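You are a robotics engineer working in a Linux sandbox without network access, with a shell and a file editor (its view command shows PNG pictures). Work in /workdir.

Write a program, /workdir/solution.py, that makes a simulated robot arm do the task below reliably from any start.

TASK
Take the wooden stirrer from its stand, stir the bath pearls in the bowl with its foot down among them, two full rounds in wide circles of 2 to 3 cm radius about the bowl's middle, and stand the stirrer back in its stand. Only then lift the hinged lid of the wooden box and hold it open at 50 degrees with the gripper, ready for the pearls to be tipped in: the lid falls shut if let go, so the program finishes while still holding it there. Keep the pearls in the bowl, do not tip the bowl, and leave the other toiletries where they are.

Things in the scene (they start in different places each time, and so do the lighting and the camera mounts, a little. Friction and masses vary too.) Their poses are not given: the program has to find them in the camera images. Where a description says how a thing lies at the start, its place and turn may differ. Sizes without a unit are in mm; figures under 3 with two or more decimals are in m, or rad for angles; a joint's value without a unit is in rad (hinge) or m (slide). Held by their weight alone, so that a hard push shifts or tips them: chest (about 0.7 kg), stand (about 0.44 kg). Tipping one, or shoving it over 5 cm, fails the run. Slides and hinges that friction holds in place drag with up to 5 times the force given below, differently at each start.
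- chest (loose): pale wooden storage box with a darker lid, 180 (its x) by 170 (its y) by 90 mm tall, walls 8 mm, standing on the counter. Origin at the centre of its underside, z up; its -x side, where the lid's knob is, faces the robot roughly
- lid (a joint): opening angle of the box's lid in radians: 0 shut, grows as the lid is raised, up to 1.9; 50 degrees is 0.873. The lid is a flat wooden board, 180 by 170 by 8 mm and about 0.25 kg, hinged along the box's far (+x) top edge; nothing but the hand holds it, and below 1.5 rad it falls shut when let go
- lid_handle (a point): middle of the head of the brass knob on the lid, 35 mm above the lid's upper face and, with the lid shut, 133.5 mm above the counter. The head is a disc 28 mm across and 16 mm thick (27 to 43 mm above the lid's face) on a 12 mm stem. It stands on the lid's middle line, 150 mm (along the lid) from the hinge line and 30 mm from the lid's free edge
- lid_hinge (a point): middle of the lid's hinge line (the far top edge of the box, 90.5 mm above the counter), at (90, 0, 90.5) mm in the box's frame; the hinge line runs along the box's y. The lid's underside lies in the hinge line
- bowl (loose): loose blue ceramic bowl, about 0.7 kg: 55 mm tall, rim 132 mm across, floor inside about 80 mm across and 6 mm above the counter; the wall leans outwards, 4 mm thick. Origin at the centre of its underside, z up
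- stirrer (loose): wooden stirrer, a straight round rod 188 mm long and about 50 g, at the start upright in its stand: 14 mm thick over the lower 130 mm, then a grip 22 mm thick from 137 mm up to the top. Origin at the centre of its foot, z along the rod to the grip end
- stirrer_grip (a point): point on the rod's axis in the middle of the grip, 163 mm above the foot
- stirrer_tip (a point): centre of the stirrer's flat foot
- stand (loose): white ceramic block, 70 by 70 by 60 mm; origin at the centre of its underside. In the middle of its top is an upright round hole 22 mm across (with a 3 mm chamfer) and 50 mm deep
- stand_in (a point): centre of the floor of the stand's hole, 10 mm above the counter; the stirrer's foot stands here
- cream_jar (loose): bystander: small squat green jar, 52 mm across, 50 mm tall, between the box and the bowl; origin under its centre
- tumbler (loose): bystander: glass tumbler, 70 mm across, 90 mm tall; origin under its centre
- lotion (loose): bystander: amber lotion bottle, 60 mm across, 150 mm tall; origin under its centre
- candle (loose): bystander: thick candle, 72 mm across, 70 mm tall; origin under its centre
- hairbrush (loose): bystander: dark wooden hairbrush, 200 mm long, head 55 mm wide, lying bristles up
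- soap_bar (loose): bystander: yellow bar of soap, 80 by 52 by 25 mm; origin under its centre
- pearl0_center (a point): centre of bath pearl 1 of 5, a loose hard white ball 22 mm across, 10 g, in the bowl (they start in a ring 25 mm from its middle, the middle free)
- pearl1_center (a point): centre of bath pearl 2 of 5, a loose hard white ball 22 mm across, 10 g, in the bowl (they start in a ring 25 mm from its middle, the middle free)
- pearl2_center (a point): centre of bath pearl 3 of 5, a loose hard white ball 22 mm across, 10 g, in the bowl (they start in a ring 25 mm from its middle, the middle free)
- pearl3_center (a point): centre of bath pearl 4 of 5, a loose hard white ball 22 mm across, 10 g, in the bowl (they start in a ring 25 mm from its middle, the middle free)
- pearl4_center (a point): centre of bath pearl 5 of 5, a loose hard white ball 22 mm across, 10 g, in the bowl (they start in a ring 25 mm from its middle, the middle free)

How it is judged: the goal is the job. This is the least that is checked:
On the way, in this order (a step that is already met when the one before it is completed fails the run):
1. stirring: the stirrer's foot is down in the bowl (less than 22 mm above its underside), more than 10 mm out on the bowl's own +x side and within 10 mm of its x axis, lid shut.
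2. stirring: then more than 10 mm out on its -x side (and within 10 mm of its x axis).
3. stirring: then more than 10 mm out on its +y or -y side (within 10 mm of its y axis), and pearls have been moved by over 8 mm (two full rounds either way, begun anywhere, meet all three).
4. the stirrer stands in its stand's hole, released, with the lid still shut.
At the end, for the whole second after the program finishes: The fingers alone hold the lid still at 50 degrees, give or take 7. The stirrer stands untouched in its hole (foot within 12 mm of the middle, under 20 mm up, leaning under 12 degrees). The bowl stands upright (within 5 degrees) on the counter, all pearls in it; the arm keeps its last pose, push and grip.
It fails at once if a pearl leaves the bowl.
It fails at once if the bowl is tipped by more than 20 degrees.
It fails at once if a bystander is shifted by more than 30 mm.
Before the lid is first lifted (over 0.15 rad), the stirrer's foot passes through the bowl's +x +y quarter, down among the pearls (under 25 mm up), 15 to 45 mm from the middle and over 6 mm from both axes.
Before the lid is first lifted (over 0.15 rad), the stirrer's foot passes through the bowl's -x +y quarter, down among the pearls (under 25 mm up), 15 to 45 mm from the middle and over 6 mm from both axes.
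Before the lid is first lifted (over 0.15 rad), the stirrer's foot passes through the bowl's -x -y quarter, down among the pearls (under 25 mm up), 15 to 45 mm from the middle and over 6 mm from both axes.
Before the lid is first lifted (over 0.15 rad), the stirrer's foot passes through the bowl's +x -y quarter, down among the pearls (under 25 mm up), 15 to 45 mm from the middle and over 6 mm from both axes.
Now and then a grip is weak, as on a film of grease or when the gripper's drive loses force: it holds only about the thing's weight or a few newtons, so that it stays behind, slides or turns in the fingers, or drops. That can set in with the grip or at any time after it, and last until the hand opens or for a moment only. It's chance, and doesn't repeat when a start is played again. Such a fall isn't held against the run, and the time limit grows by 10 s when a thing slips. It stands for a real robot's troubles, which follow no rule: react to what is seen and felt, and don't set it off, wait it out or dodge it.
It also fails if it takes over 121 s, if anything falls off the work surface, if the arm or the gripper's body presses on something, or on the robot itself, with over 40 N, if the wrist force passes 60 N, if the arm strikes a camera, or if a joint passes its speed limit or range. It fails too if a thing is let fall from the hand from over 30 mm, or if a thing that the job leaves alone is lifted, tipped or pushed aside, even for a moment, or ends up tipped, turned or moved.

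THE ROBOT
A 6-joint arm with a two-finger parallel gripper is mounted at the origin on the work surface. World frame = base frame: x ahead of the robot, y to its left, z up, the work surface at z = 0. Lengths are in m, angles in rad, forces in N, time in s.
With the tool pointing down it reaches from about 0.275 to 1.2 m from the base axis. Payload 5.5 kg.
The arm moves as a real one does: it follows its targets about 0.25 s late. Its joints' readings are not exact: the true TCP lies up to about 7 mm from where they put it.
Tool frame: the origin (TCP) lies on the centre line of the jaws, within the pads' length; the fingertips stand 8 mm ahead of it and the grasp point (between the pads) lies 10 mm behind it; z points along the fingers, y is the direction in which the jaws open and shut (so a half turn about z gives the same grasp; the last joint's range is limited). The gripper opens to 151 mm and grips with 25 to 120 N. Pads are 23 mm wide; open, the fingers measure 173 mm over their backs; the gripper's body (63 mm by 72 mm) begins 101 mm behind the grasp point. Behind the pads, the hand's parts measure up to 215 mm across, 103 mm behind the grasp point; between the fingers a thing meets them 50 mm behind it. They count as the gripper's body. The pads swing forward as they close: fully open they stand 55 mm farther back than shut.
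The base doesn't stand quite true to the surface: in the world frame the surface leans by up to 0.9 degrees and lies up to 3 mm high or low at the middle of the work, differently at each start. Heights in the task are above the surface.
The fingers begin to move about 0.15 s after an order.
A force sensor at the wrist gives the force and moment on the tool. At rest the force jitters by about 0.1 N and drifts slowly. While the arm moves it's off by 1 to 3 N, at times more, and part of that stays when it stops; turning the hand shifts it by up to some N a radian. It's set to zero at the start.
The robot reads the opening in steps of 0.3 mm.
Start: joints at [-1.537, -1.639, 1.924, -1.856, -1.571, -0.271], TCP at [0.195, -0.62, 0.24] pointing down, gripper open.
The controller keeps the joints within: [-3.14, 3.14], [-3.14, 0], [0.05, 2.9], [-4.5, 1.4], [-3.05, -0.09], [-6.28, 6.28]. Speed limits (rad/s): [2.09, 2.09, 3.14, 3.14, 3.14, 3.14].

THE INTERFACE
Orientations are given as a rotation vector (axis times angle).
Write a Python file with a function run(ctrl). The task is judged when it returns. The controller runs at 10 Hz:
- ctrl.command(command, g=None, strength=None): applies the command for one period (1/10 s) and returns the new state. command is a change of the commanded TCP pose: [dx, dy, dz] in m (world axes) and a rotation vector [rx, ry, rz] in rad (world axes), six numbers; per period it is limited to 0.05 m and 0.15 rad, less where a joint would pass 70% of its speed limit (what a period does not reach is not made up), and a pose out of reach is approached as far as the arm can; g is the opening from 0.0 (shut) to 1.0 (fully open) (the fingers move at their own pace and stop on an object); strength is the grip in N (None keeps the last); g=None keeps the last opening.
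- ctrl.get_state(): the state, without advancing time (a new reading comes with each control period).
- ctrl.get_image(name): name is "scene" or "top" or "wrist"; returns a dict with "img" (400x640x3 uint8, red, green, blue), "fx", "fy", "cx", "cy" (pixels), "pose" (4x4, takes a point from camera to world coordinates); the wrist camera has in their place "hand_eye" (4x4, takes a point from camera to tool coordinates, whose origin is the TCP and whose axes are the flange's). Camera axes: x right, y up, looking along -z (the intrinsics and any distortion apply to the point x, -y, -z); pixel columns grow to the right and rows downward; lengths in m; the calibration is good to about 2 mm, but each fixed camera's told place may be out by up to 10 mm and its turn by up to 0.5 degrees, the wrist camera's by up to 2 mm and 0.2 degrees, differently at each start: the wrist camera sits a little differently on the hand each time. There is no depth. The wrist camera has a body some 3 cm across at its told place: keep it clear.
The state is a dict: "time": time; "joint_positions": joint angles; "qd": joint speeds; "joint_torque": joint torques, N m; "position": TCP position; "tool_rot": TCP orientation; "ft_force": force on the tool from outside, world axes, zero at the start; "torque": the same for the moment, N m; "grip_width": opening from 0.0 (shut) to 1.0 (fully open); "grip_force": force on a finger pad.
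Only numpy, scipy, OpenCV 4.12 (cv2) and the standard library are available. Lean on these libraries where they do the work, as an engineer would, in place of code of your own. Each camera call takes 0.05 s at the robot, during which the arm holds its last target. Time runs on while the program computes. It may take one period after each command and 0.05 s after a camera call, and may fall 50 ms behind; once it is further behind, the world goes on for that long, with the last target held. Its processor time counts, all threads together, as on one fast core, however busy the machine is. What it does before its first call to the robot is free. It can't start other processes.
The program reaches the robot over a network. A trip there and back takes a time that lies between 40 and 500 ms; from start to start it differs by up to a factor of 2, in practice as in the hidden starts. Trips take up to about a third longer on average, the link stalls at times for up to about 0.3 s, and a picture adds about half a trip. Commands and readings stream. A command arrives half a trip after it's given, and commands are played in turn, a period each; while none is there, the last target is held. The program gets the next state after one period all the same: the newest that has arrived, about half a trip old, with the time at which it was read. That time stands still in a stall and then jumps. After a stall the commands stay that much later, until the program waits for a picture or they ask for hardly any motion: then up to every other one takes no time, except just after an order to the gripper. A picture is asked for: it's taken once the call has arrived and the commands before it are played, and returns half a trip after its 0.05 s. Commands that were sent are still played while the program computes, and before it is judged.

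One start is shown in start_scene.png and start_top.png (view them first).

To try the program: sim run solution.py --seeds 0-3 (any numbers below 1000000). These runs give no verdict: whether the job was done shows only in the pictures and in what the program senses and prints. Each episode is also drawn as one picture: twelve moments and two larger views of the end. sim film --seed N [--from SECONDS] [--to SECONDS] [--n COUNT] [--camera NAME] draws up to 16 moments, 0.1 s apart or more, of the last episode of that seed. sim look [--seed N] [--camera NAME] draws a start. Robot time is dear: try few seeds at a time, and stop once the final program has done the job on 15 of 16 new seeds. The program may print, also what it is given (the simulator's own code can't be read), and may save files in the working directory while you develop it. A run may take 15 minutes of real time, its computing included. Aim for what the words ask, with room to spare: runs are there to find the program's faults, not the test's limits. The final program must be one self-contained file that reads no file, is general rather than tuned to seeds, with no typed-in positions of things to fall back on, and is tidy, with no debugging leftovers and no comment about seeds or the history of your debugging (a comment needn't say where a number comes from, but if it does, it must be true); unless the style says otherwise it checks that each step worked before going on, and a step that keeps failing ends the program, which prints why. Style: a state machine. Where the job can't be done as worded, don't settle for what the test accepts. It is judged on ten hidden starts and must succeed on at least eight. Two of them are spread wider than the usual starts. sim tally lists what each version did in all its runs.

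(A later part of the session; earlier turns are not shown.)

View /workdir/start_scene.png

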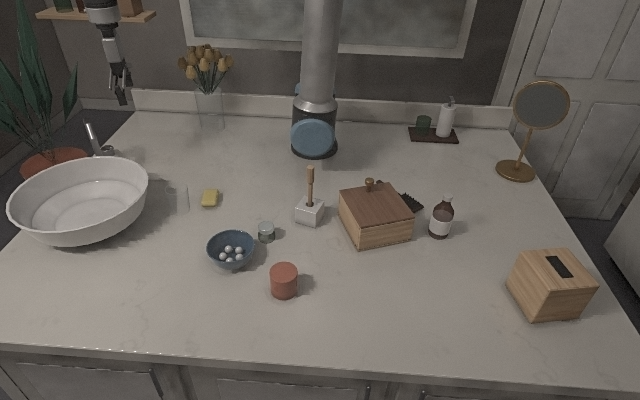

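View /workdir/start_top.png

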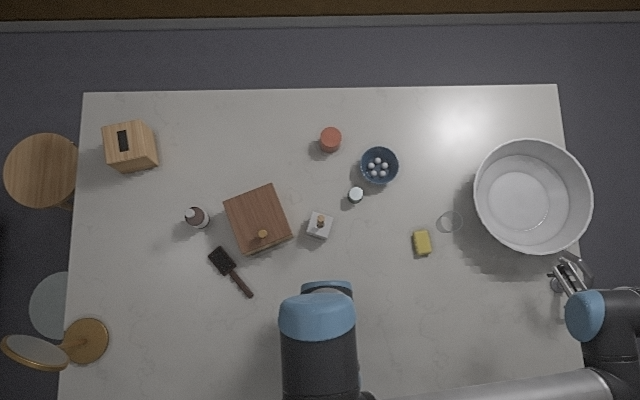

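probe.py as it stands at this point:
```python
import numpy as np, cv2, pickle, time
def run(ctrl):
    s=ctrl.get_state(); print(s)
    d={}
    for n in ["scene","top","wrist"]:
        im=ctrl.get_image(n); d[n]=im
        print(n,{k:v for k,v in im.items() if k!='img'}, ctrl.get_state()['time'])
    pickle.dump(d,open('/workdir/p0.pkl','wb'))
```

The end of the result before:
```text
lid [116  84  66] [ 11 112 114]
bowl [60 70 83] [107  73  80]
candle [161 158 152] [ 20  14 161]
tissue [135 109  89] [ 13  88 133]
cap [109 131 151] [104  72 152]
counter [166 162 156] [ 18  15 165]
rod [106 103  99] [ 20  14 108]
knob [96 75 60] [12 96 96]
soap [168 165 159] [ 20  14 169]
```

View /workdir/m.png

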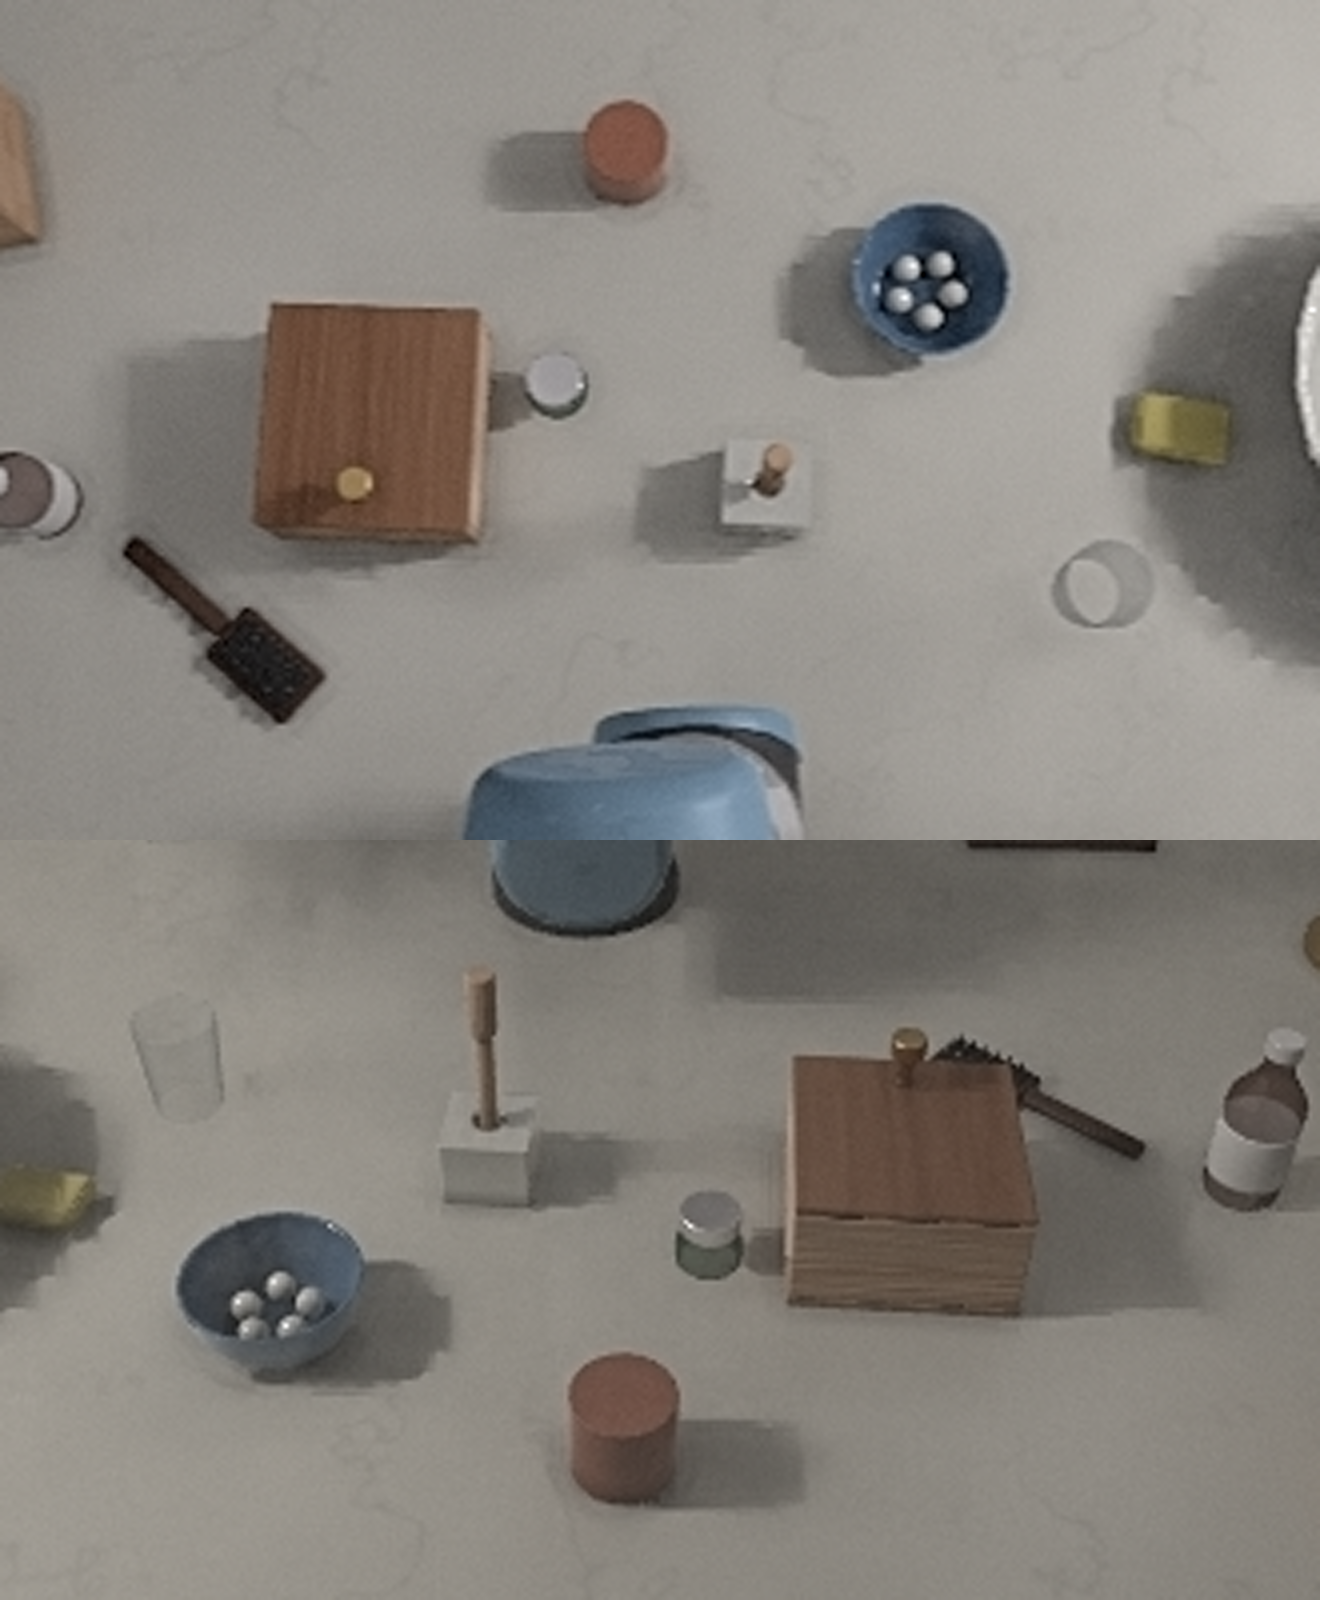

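```bash
cd /workdir; cat > base.py <<'E'
import cv2
import numpy as np
from scipy import ndimage, optimize
from scipy.spatial.transform import Rotation

cv2.setNumThreads(1)
UP = np.array([0.0, 0.0, 1.0])
PERIOD = 0.1

def rot(axis, angle):
    return Rotation.from_rotvec(np.asarray(axis, float) * angle).as_matrix()

def pointing_down(yaw):
    return rot(UP, yaw) @ np.diag([1.0, -1.0, -1.0])

class View:
    def __init__(self, shot, tool=None):
        self.img = shot["img"]
        self.focal = np.array([shot["fx"], shot["fy"]])
        self.centre = np.array([shot["cx"], shot["cy"]])
        self.tool = tool
        pose = shot["pose"] if tool is None else tool @ shot["hand_eye"]
        self.R = pose[:3, :3] * [1, -1, -1]
        self.eye = pose[:3, 3]
        self.log = np.log(self.img.astype(np.float32) + 8)
        self.warm = self.log[..., 0] - self.log[..., 2]
    def project(self, points):
        local = (np.asarray(points) - self.eye) @ self.R
        return local[..., :2] / local[..., 2:] * self.focal + self.centre
    def sample(self, layer, points):
        uv = self.project(points).astype(np.float32)
        return cv2.remap(layer, uv[..., 0], uv[..., 1], cv2.INTER_LINEAR, borderMode=cv2.BORDER_REPLICATE)

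CELL=0.004
GX,GY=np.meshgrid(np.arange(0.2,0.95,CELL),np.arange(-0.6,0.6,CELL),indexing='ij')
def plane(z): return np.dstack([GX,GY,np.full_like(GX,z)])
def peak(score,ok):
    i=np.unravel_index(np.argmax(np.where(ok,score,-9)),score.shape)
    return np.array([GX[i],GY[i]]),score[i]
def coarse(top,scene):
    for v in (top,scene): v.warm=v.warm-np.median(v.sample(v.warm,plane(0)))
    ok=(GX>0.33)&(np.abs(GY)<0.45)
    k=np.arange(-40,41)*CELL; KX,KY=np.meshgrid(k,k,indexing='ij'); KR=np.hypot(KX,KY)
    def match(m,a,b): return cv2.filter2D(m,-1,(a/a.sum()-b/b.sum()).astype(np.float32))
    blue=np.clip(-top.sample(top.warm,plane(0.055))/0.3,0,1)
    bowl,sb=peak(match(blue,(KR>0.04)&(KR<0.064),(KR>0.07)&(KR<0.09)),ok)
    wood=np.clip(top.sample(top.warm,plane(0.0985))/0.35,0,1)
    best=None
    for yaw in np.radians(np.arange(-45,45,5)):
        d=np.maximum(abs(KX*np.cos(yaw)+KY*np.sin(yaw)),abs(KY*np.cos(yaw)-KX*np.sin(yaw)))
        p,s=peak(match(wood,d<0.087,(d>0.09)&(d<0.11)),ok)
        if best is None or s>best[0]: best=(s,p,yaw)
    s=0
    for z in np.linspace(0.08,0.19,8):
        f=lambda dy: np.clip(scene.sample(scene.warm,plane(z)+[0,dy,0])/0.3,0,1)
        s=s+(f(0)-np.maximum(f(0.02),f(-0.02)))/8
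    t=match(np.clip(top.sample(top.warm,plane(0.17))/0.3,0,1),KR<0.012,(KR>0.03)&(KR<0.05))
    rod,sr=peak(ndimage.maximum_filter(s,9)+t,ok)
    return dict(bowl=bowl,lid=best[1],yaw=best[2],rod=rod,scores=(sb,best[0],sr))

class Arm:
    def __init__(self, ctrl):
        self.ctrl=ctrl; self.state=ctrl.get_state(); self.log=[]
        self.p=self.state['position'].copy(); self.R=Rotation.from_rotvec(self.state['tool_rot']).as_matrix()
    def step(self,p=None,R=None,**kw):
        p=self.p if p is None else p; R=self.R if R is None else R
        self.state=self.ctrl.command(np.r_[p-self.p,Rotation.from_matrix(R@self.R.T).as_rotvec()],**kw)
        self.p,self.R=np.array(p),R
        self.log.append((self.p,self.R,self.state))
    def move(self,p,R=None,speed=0.25,turn=0.7):
        p0,R0=self.p,self.R; R=R0 if R is None else R
        w=Rotation.from_matrix(R@R0.T).as_rotvec()
        n=int(np.ceil(max(np.linalg.norm(p-p0)/speed,np.linalg.norm(w)/turn)/PERIOD))+3
        for s in (1-np.cos(np.pi*np.arange(1,n+1)/n))/2:
            self.step(p0+s*(p-p0),rot(w,s)@R0)
    def wait(self,t,**kw):
        for i in range(round(t/PERIOD)): self.step(**kw)
    def look(self,name='wrist'):
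        im=self.ctrl.get_image(name); self.state=self.ctrl.get_state(); im=dict(im); im['state']=self.state
        return im
E
cat > probe_body.py <<'E'
import pickle,os
def run(ctrl):
    a=Arm(ctrl); D={}
    D['top']=a.look('top'); D['scene']=a.look('scene')
    c=coarse(View(D['top']),View(D['scene'])); print(c); D['c']=c
    a.move(a.p+[0,0,0.1])
    def v(n,p,yaw=0):
        a.move(np.array(p),pointing_down(yaw)); a.wait(0.6); D[n]=a.look(); print(n,a.state['time'],(a.state['position']-a.p)*1000,a.state['ft_force'])
    a.move(np.array([0.5,-0.3,0.34]),pointing_down(-0.4))
    v('bowl0',[*(c['bowl']+[-0.03,0]),0.25])
    v('bowl1',[*(c['bowl']+[-0.03,0]),0.13])
    a.move(a.p+[0,0,0.15])
    v('rod0',[*(c['rod']+[-0.09,0.0]),0.25])
    v('rod1',[*(c['rod']+[-0.03,0.07]),0.25])
    v('rod2',[*(c['rod']+[0,0]),0.22])
    v('lid0',[*(c['lid']+[-0.06,0]),0.25],c['yaw'])
    v('lid1',[*(c['lid']-0.06*np.array([np.cos(c['yaw']),np.sin(c['yaw'])])),0.16],c['yaw'])
    a.wait(2,g=0.15); D['shut']=a.look()
    D['log']=a.log
    n=len([f for f in os.listdir('/workdir/data') if f.startswith('a')])
    pickle.dump(D,open(f'/workdir/data/a{int(abs(c["rod"][0]*1e3))}_{int(abs(c["bowl"][1]*1e3))}.pkl','wb'))
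E
cat base.py probe_body.py > probe.py; python3 -c "
from base import *
import pickle,time
d=pickle.load(open('p0.pkl','rb'));t=time.time();print(coarse(View(d['top']),View(d['scene'])),time.time()-t)"; time sim run probe.py --seeds 0-1
```

```text
{'bowl': array([ 0.624, -0.192]), 'lid': array([0.504, 0.264]), 'yaw': np.float64(-0.08726646259971647), 'rod': array([ 0.444, -0.048]), 'scores': (np.float32(0.91993964), np.float32(0.7705829), np.float32(1.5154731))} 0.10135769844055176
seed 0: ran (23.31 s, 0.12 s of it while the program computed)
  peaks (forces smoothed over 0.04 s; joint_speed as a share of its limit): {'wrist_N': 1.07, 'joint_speed': 0.31}
  printed:
    {'bowl': array([ 0.624, -0.192]), 'lid': array([0.504, 0.264]), 'yaw': np.float64(-0.08726646259971647), 'rod': array([ 0.444, -0.048]), 'scores': (np.float32(0.920257), np.float32(0.7708521), np.float32(1.5006154))}
    bowl0 5.8417 [-0.03443946 -0.04962157  0.04512847] [-0.59052327 -0.40188288 -0.24830443]
    bowl1 7.7333 [ 0.00817309 -0.02447523  0.10548558] [-0.24583096 -0.0156264  -0.19778563]
    rod0 11.2917 [ 0.08858877 -0.06429722  0.02767732] [-0.94280278 -0.28163332 -0.49180461]
    rod1 13.075 [-0.07662178 -0.09488275 -0.00877357] [-0.33485328 -0.17943067 -0.14631567]
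    rod2 14.8417 [-0.03411096  0.04260058  0.03269031] [-0.84295298 -0.31270205 -0.30190101]
    lid0 17.55 [ 0.00275989 -0.07962575  0.00091241] [-0.72286359 -0.51927531 -0.38372828]
    lid1 19.3583 [ 0.01870218 -0.04777636  0.09645155] [-0.63787756 -0.26203097 -0.39047592]
seed 1: ran (24.15 s, 0.12 s of it while the program computed)
  peaks (forces smoothed over 0.04 s; joint_speed as a share of its limit): {'wrist_N': 1.07, 'joint_speed': 0.28}
  printed:
    {'bowl': array([0.64 , 0.172]), 'lid': array([ 0.556, -0.164]), 'yaw': np.float64(0.2617993877991494), 'rod': array([0.488, 0.112]), 'scores': (np.float32(0.9007574), np.float32(0.78676695), np.float32(1.4846203))}
    bowl0 7.1 [-0.01053629 -0.06711782  0.01583761] [0.55969277 0.66544424 0.04021411]
    bowl1 9.0083 [0.00626062 0.00660331 0.08113851] [-0.08733444  0.69163704  0.1049994 ]
    rod0 12.3167 [0.08016202 0.01173818 0.00855164] [0.42664258 0.29884532 0.06532537]
    rod1 14.1083 [-0.03829013 -0.05439382  0.01381777] [ 0.27170059  0.7514926  -0.30314987]
    rod2 15.9 [-0.03519186  0.06353536  0.02058997] [ 0.03861816  0.60505152 -0.2444437 ]
    lid0 18.475 [ 0.00492056  0.08758867 -0.00924108] [0.11062193 0.39463776 0.2568943 ]
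    lid1 20.2333 [0.00353545 0.02336408 0.08715374] [ 0.13909424  0.63770919 -0.17937463]
seed 0 drawn, picture: /workdir/pics/film_3_0.png
seed 1 drawn, picture: /workdir/pics/film_3_1.png
2 run

real	0m21.396s
user	0m0.027s
sys	0m0.000s
```

```bash
cd /workdir; ls data; cat > mont.py <<'E'
import cv2,numpy as np,pickle,sys
def mont(I,c=2,out='m.png'):
    I=list(I)
    while len(I)%c: I.append(I[0]*0)
    cv2.imwrite(out,np.vstack([np.hstack(I[i:i+c]) for i in range(0,len(I),c)])[...,::-1])
if __name__=='__main__':
    D=pickle.load(open(sys.argv[1],'rb'))
    mont([D[k]['img'] for k in sys.argv[3:]],2,sys.argv[2])
E
python3 mont.py data/a444*.pkl m.png bowl0 bowl1 rod0 rod1 rod2 lid0 lid1 shut;python3 mont.py data/a488*.pkl m2.png bowl0 bowl1 rod0 rod1 rod2 lid0 lid1 shut
```

View /workdir/m.png

View /workdir/m2.png

View /workdir/pics/film_3_0.png

```text
a444_191.pkl
a488_172.pkl
```

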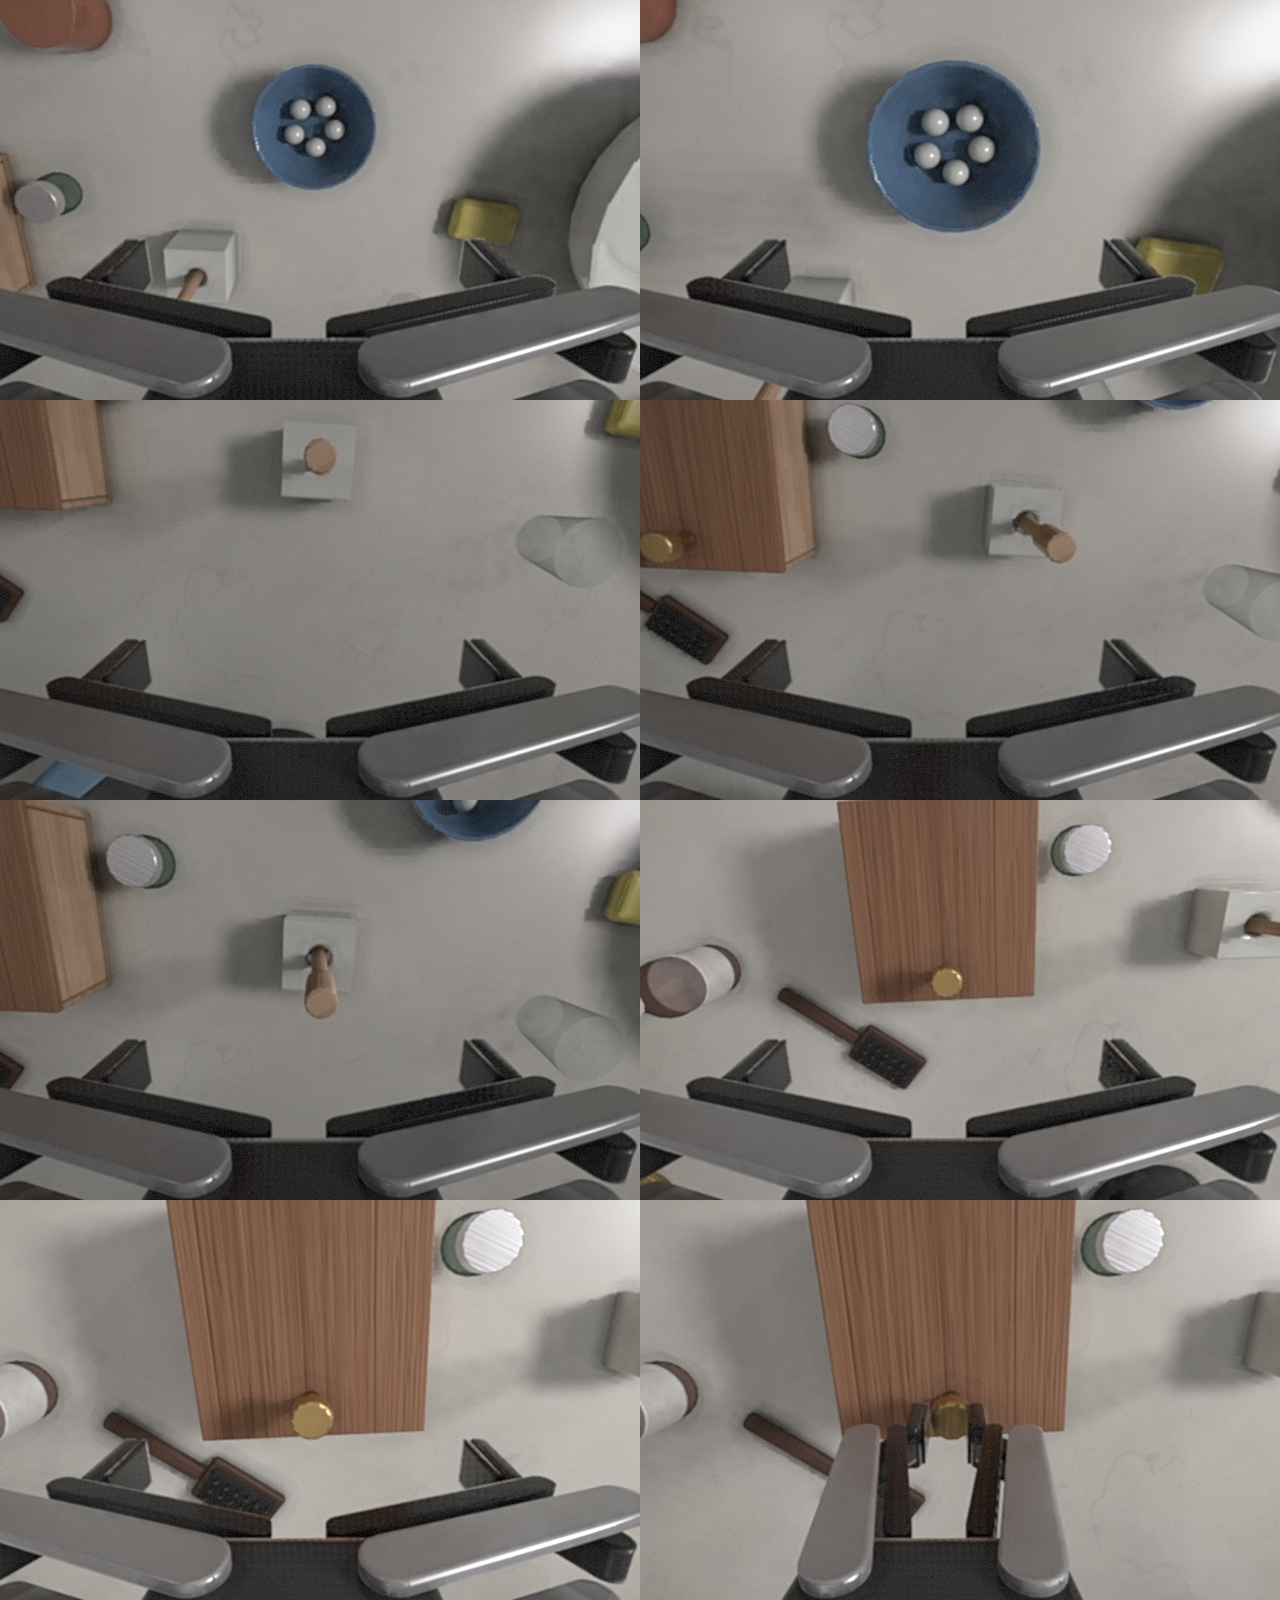

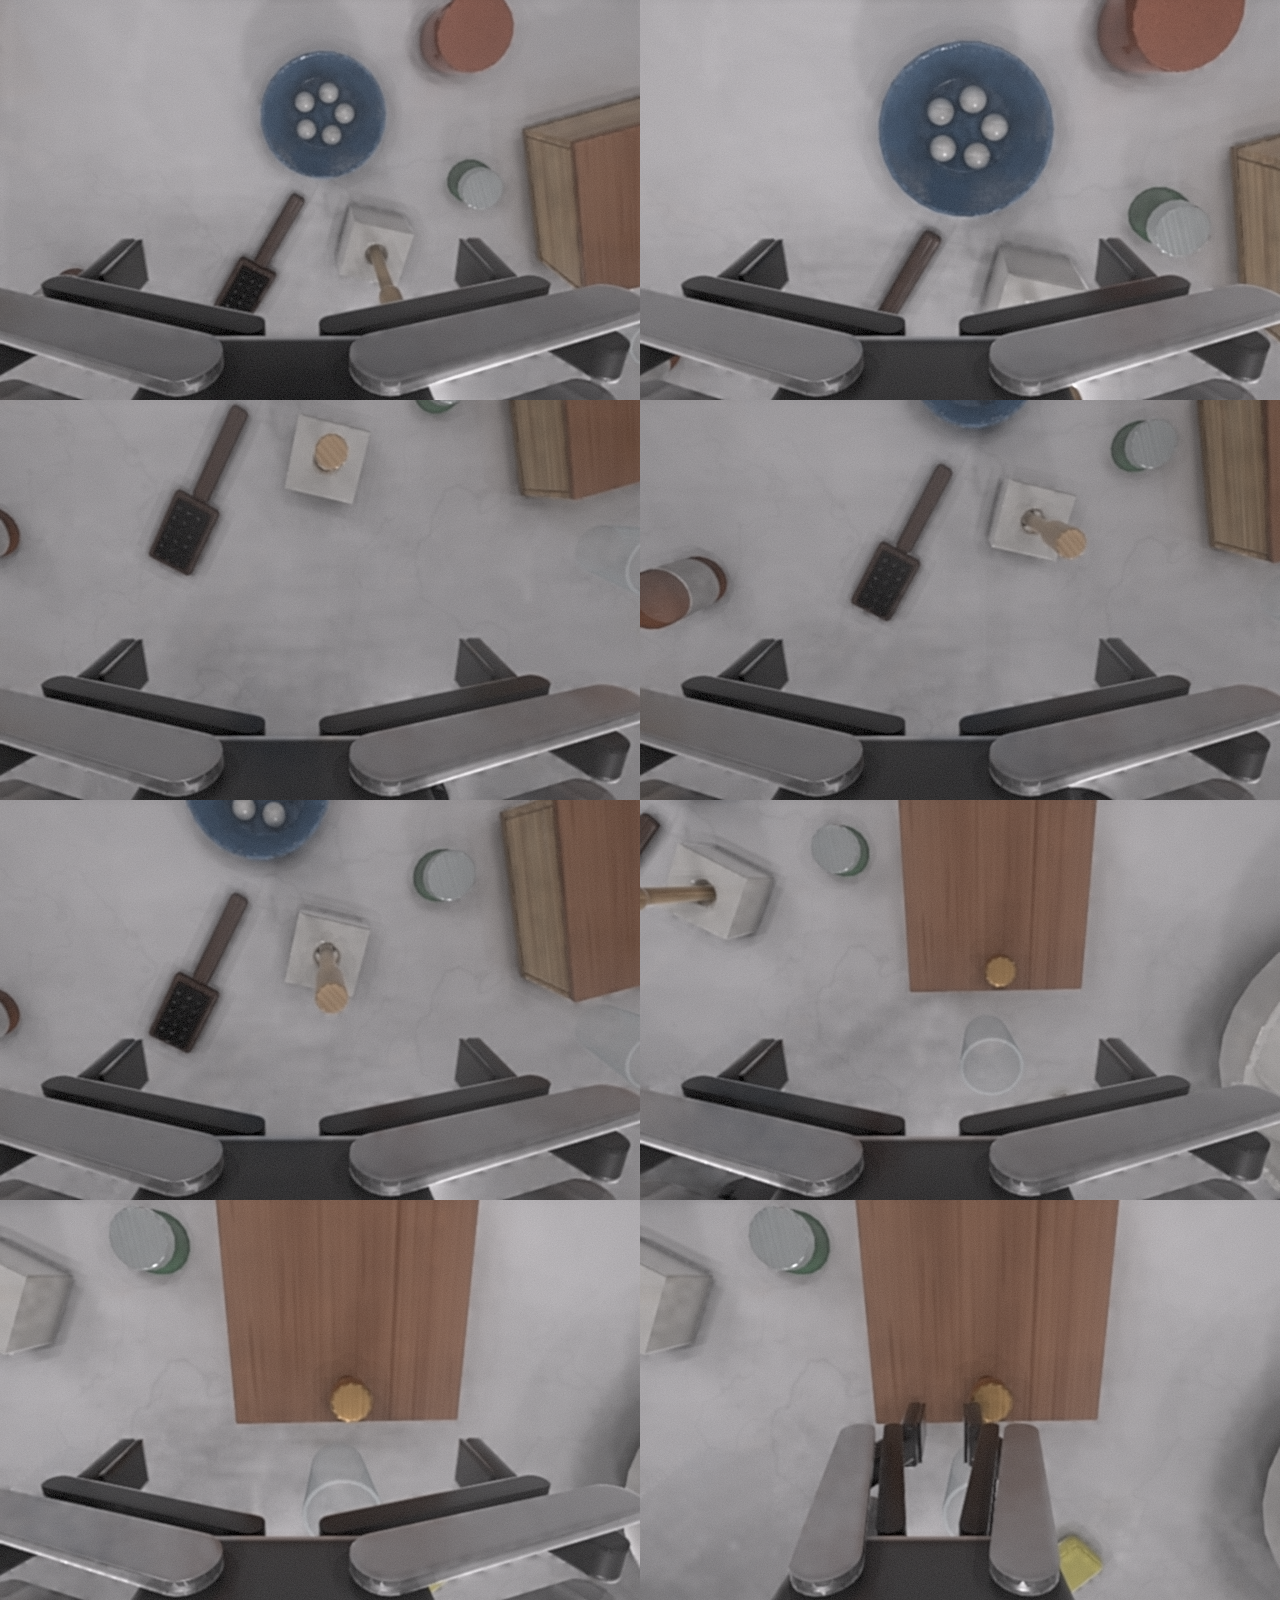

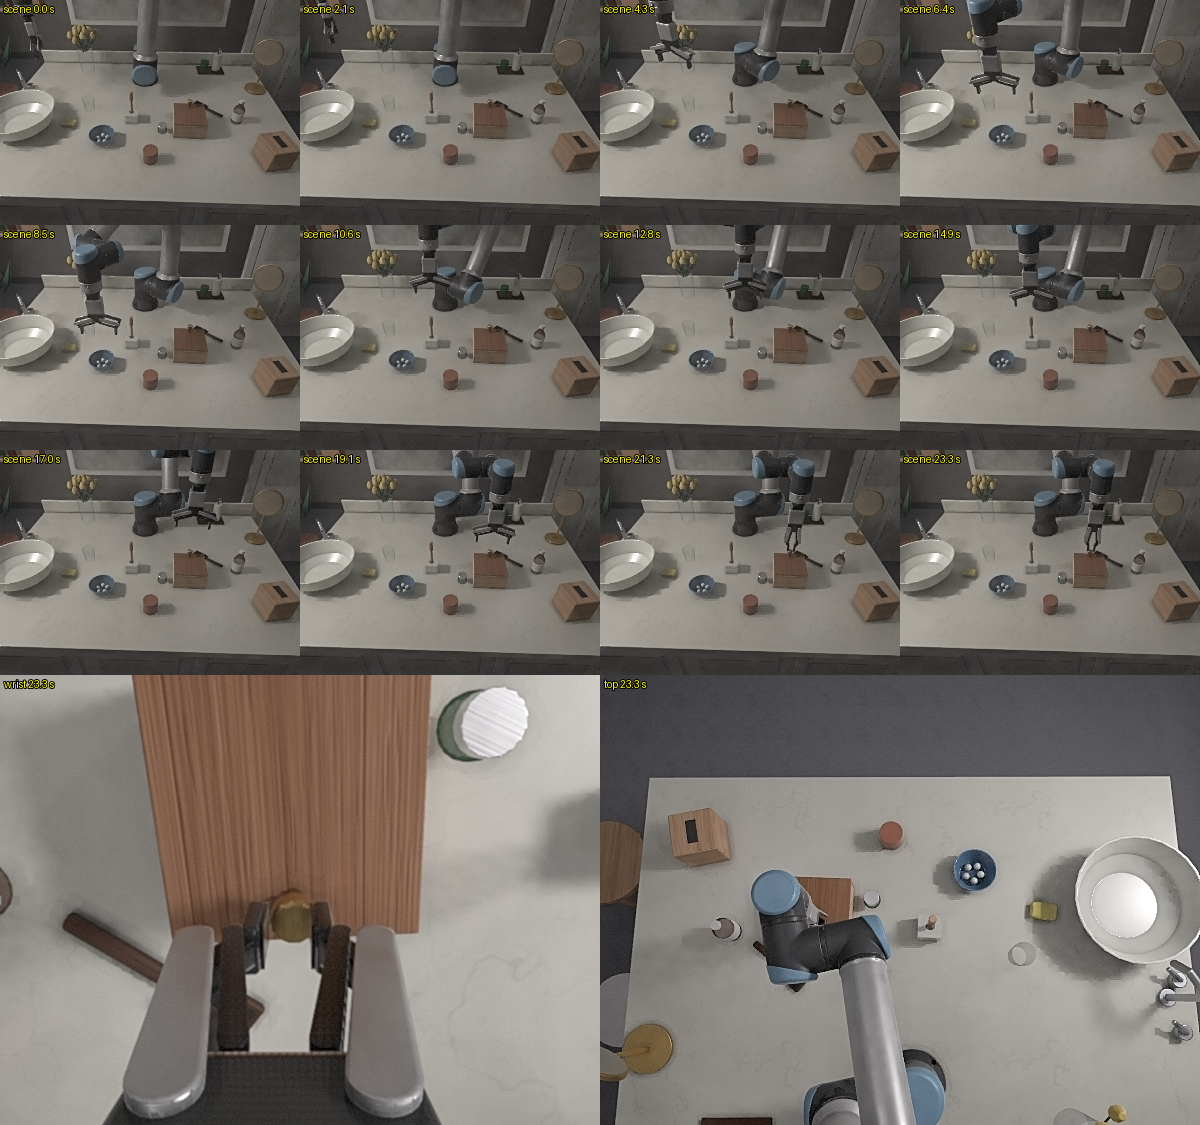

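```bash
cd /workdir; cat > vis.py <<'E'
import cv2
import numpy as np
from scipy import ndimage, optimize
from scipy.spatial.transform import Rotation
UP = np.array([0.0, 0.0, 1.0])
def rot(axis, angle):
    return Rotation.from_rotvec(np.asarray(axis, float) * angle).as_matrix()
def unit(v): return v/np.linalg.norm(v,axis=-1,keepdims=True)
def pick(layer,uv):
    uv=uv.astype(np.float32)
    return cv2.remap(layer, uv[..., 0], uv[..., 1], cv2.INTER_LINEAR, borderMode=cv2.BORDER_REPLICATE)
class View:
    def __init__(self, shot, tool=None):
        self.img=shot['img']
        self.focal = np.array([shot["fx"], shot["fy"]])
        self.centre = np.array([shot["cx"], shot["cy"]])
        pose = shot["pose"] if tool is None else tool @ shot["hand_eye"]
        self.R = pose[:3, :3] * [1, -1, -1]
        self.eye = pose[:3, 3]
        rgb=shot['img'].astype(np.float32)
        few=rgb[::6,::6].reshape(-1,3)+1
        few=few[few.sum(1)>np.median(few.sum(1))]
        grey=few[np.ptp(few,axis=1)<0.22*few.max(1)]
        self.rgb=rgb/np.median(grey,axis=0).astype(np.float32)
        self.warm=self.rgb[...,0]-self.rgb[...,2]
    def project(self, points):
        local = (np.asarray(points) - self.eye) @ self.R
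        return local[..., :2] / local[..., 2:] * self.focal + self.centre
def toolT(s):
    T=np.eye(4); T[:3,:3]=Rotation.from_rotvec(s['tool_rot']).as_matrix(); T[:3,3]=s['position']; return T
def ring(centre,axis,r,n=32):
    a=unit(np.cross(axis,[0.31,0.87,0.38])); b=np.cross(axis,a); t=np.arange(n)[:,None]*2*np.pi/n
    return centre+r*(np.cos(t)*a+np.sin(t)*b)
def outline(view,parts,spacing=3.0):
    """sample"""
    uv=[view.project(p).astype(np.float32) for p in parts]
    hulls=[cv2.convexHull(u,returnPoints=False)[:,0] for u in uv]
    out=[];first=0
    for k,(u,h) in enumerate(zip(uv,hulls)):
        nx=np.roll(h,-1); d=u[nx]-u[h]; L=np.linalg.norm(d,axis=1); c=np.r_[0,np.cumsum(L)]
        s=np.arange(spacing/2,c[-1],spacing); e=np.searchsorted(c,s)-1; t=(s-c[e])/L[e]
        px=u[h[e]]+t[:,None]*d[e]; n=np.c_[d[e,1],-d[e,0]]/L[e,None]
        keep=np.ones(len(s),bool)
        for j in range(len(parts)):
            if j!=k: keep&=np.array([cv2.pointPolygonTest(uv[j][hulls[j]],(float(x),float(y)),True)<-1 for x,y in px])
        out.append(np.c_[first+h[e],first+nx[e],t,n][keep]); first+=len(u)
    o=np.vstack(out)
    return o[:,0].astype(int),o[:,1].astype(int),o[:,2:3],o[:,3:]
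def fit(views,shape,x0,sigma,sign=1,reaches=(12,6,3,3),visible=None,dbg=None,contrast=0.02):
    x0=np.array(x0,float);x=x0.copy()
    for reach in reaches:
        M=[];tot=0
        for v in views:
            parts=shape(x); V=np.vstack(parts); i,j,t,n=outline(v,parts)
            P=V[i]*(1-t)+V[j]*t; px=v.project(P)
            ok=np.all((px>3)&(px<[636,396]),axis=1)
            if visible: ok&=visible(v,P,px)
            i,j,t,n,px=i[ok],j[ok],t[ok],n[ok],px[ok]
            off=np.arange(-reach-1,reach+1.1,0.5)
            prof=sign*pick(v.warm,px[:,None]+off[:,None]*n[:,None])
            g=-ndimage.gaussian_filter1d(prof,2,axis=1,order=1)*2
            lev=ndimage.shift(prof,(0,-6),order=0,mode='nearest')
            k=np.argmax((g*np.exp(-0.5*(off/reach)**2))[:,1:-1],axis=1)+1; r=np.arange(len(k))
            a,b,c=g[r,k-1],g[r,k],g[r,k+1]
            d=off[k]+0.5*np.clip(0.5*(a-c)/np.minimum(a-2*b+c,-1e-9),-1,1)
            f=b>contrast; tot+=len(f)
            M.append((v,i[f],j[f],t[f],n[f],(px+d[:,None]*n)[f]))
        def res(x):
            V=np.vstack(shape(x))
            return np.concatenate([np.sum((v.project(V[i]*(1-t)+V[j]*t)-q)*n,axis=1) for v,i,j,t,n,q in M])
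        sc=reach/6
        def cost(x):
            r=res(x); return np.r_[np.sign(r)*sc*np.sqrt(np.log1p((r/sc)**2)),(x-x0)/sigma]
        x=optimize.least_squares(cost,x,x_scale=sigma,max_nfev=12,xtol=1e-4,ftol=1e-3).x
    r=res(x)
    if dbg is not None:
        for v,i,j,t,n,q in M:
            V=np.vstack(shape(x)); p=v.project(V[i]*(1-t)+V[j]*t)
            c=p.mean(0); h=int(max(np.ptp(p,axis=0).max()*0.6,50)); s=200/h
            I=cv2.warpAffine(v.img,np.array([[s,0,200-s*c[0]],[0,s,200-s*c[1]]]),(400,400),flags=cv2.INTER_CUBIC)
            for a in (p-c)*s+200: cv2.circle(I,tuple(np.round(a).astype(int).tolist()),1,(0,255,0),-1)
            for a in (q-c)*s+200: cv2.circle(I,tuple(np.round(a).astype(int).tolist()),1,(255,0,0),-1)
            dbg.append(I)
    return x,np.sum(abs(r)<1)/tot,np.median(abs(r))
def bowl_shape(x): return [ring(x+0.055*UP,UP,0.066,48)]
def chest_shape(x):
    return [x[:3]+np.array([[a,b,c] for a in(-.09,.09) for b in(-.085,.085) for c in(0,.0985)])@rot(UP,x[3]).T]
def rod_parts(foot,axis):
    r=lambda h,rad: ring(foot+h*axis,axis,rad)
    return [np.vstack([r(0,.007),r(.13,.007)]),np.vstack([r(.13,.007),r(.137,.011),r(.188,.011)])]
E
cat > t1.py <<'E'
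from vis import *
import pickle,glob,time
from mont import mont
np.set_printoptions(precision=4,suppress=True)
dbg=[]
for f in sorted(glob.glob('data/a*')):
    D=pickle.load(open(f,'rb'));c=D['c']; V={k:View(D[k],toolT(D[k]['state'])) for k in D if k[:3] in('bow','rod','lid')}
    print(f,c)
    for ks in (['bowl0'],['bowl1'],['bowl0','bowl1']):
        t=time.time();print(ks,fit([V[k] for k in ks],bowl_shape,[*c['bowl'],0],[.05,.05,.02],-1,(24,10,4,3),dbg=dbg if len(ks)==1 else None),time.time()-t)
    for ks in (['lid0'],['lid1'],['lid0','lid1']):
        t=time.time();print(ks,fit([V[k] for k in ks],chest_shape,[*c['lid'],0,c['yaw']],[.05,.05,.02,.2],1,(30,12,4,3),dbg=dbg if len(ks)==1 else None),time.time()-t)
    for ks in (['rod0'],['rod1'],['rod2'],['rod1','rod2'],['rod0','rod1','rod2']):
        t=time.time();print(ks,fit([V[k] for k in ks],lambda x:rod_parts(x,UP),[*c['rod'],0.01],[.05,.05,.01],1,(30,20,10,4,3),visible=lambda v,P,px:P[:,2]>0.07,dbg=dbg if len(ks)==3 else None),time.time()-t)
mont(dbg,4)
E
python3 t1.py
```

View /workdir/m.png

```text
data/a444_191.pkl {'bowl': array([ 0.624, -0.192]), 'lid': array([0.504, 0.264]), 'yaw': np.float64(-0.08726646259971647), 'rod': array([ 0.444, -0.048]), 'scores': (np.float32(0.920257), np.float32(0.7708521), np.float32(1.5006154))}
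['bowl0'] (array([ 0.6216, -0.1957,  0.0033]), np.float64(1.0), np.float64(0.14009953272183054)) 0.014628171920776367
['bowl1'] (array([ 0.6217, -0.1963,  0.0037]), np.float64(1.0), np.float64(0.15915435467494934)) 0.01078176498413086
['bowl0', 'bowl1'] (array([ 0.6217, -0.1962,  0.0037]), np.float64(1.0), np.float64(0.23018609463775846)) 0.011369943618774414
['lid0'] (array([ 0.5006,  0.265 ,  0.0082, -0.0421]), np.float64(1.0), np.float64(0.1126264038712203)) 0.009514808654785156
['lid1'] (array([ 0.5009,  0.2646,  0.0083, -0.0417]), np.float64(0.9700854700854701), np.float64(0.1287682542451592)) 0.01056051254272461
['lid0', 'lid1'] (array([ 0.5008,  0.2647,  0.0082, -0.0415]), np.float64(0.983451536643026), np.float64(0.20715052317766966)) 0.013308048248291016
['rod0'] (array([ 0.4498, -0.0571,  0.0046]), np.float64(1.0), np.float64(0.09629638249030821)) 0.023067712783813477
['rod1'] (array([ 0.4476, -0.0603,  0.003 ]), np.float64(1.0), np.float64(0.1747093876237841)) 0.028005123138427734
['rod2'] (array([ 0.4462, -0.0573,  0.0053]), np.float64(0.9523809523809523), np.float64(0.19956554958184888)) 0.02978682518005371
['rod1', 'rod2'] (array([ 0.4492, -0.0573,  0.0124]), np.float64(0.7840909090909091), np.float64(0.4039429770695607)) 0.034433603286743164
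['rod0', 'rod1', 'rod2'] (array([ 0.4493, -0.0572,  0.0126]), np.float64(0.832), np.float64(0.4831029284238649)) 0.042777299880981445
data/a488_172.pkl {'bowl': array([0.64 , 0.172]), 'lid': array([ 0.556, -0.164]), 'yaw': np.float64(0.2617993877991494), 'rod': array([0.488, 0.112]), 'scores': (np.float32(0.9007574), np.float32(0.78676695), np.float32(1.4846203))}
['bowl0'] (array([0.6497, 0.1588, 0.0008]), np.float64(1.0), np.float64(0.16745042409375488)) 0.010837316513061523
['bowl1'] (array([0.6503, 0.1585, 0.0008]), np.float64(1.0), np.float64(0.2021832530345691)) 0.011098384857177734
['bowl0', 'bowl1'] (array([0.6501, 0.1586, 0.0007]), np.float64(1.0), np.float64(0.20089719634340508)) 0.012415170669555664
['lid0'] (array([ 0.569 , -0.1889,  0.0024,  0.2834]), np.float64(0.9782608695652174), np.float64(0.13012964598247317)) 0.010395288467407227
['lid1'] (array([ 0.5604, -0.1628, -0.0003,  0.2823]), np.float64(0.25892857142857145), np.float64(0.12947755861064636)) 0.009593009948730469
['lid0', 'lid1'] (array([ 0.5691, -0.1889,  0.0026,  0.2829]), np.float64(0.9779951100244498), np.float64(0.13864862341026873)) 0.012672662734985352
['rod0'] (array([ 0.497 ,  0.0955, -0.0002]), np.float64(0.9166666666666666), np.float64(0.17746420214825476)) 0.02811574935913086
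['rod1'] (array([0.4943, 0.0924, 0.0006]), np.float64(0.6585365853658537), np.float64(0.18328111581739684)) 0.027605295181274414
['rod2'] (array([0.4926, 0.0955, 0.0017]), np.float64(0.6153846153846154), np.float64(0.11816574418493837)) 0.03310060501098633
['rod1', 'rod2'] (array([0.4959, 0.0957, 0.0102]), np.float64(0.5348837209302325), np.float64(0.35022384122944744)) 0.03285479545593262
['rod0', 'rod1', 'rod2'] (array([0.496 , 0.0958, 0.0105]), np.float64(0.5691056910569106), np.float64(0.45492785840236605)) 0.042159318923950195
```

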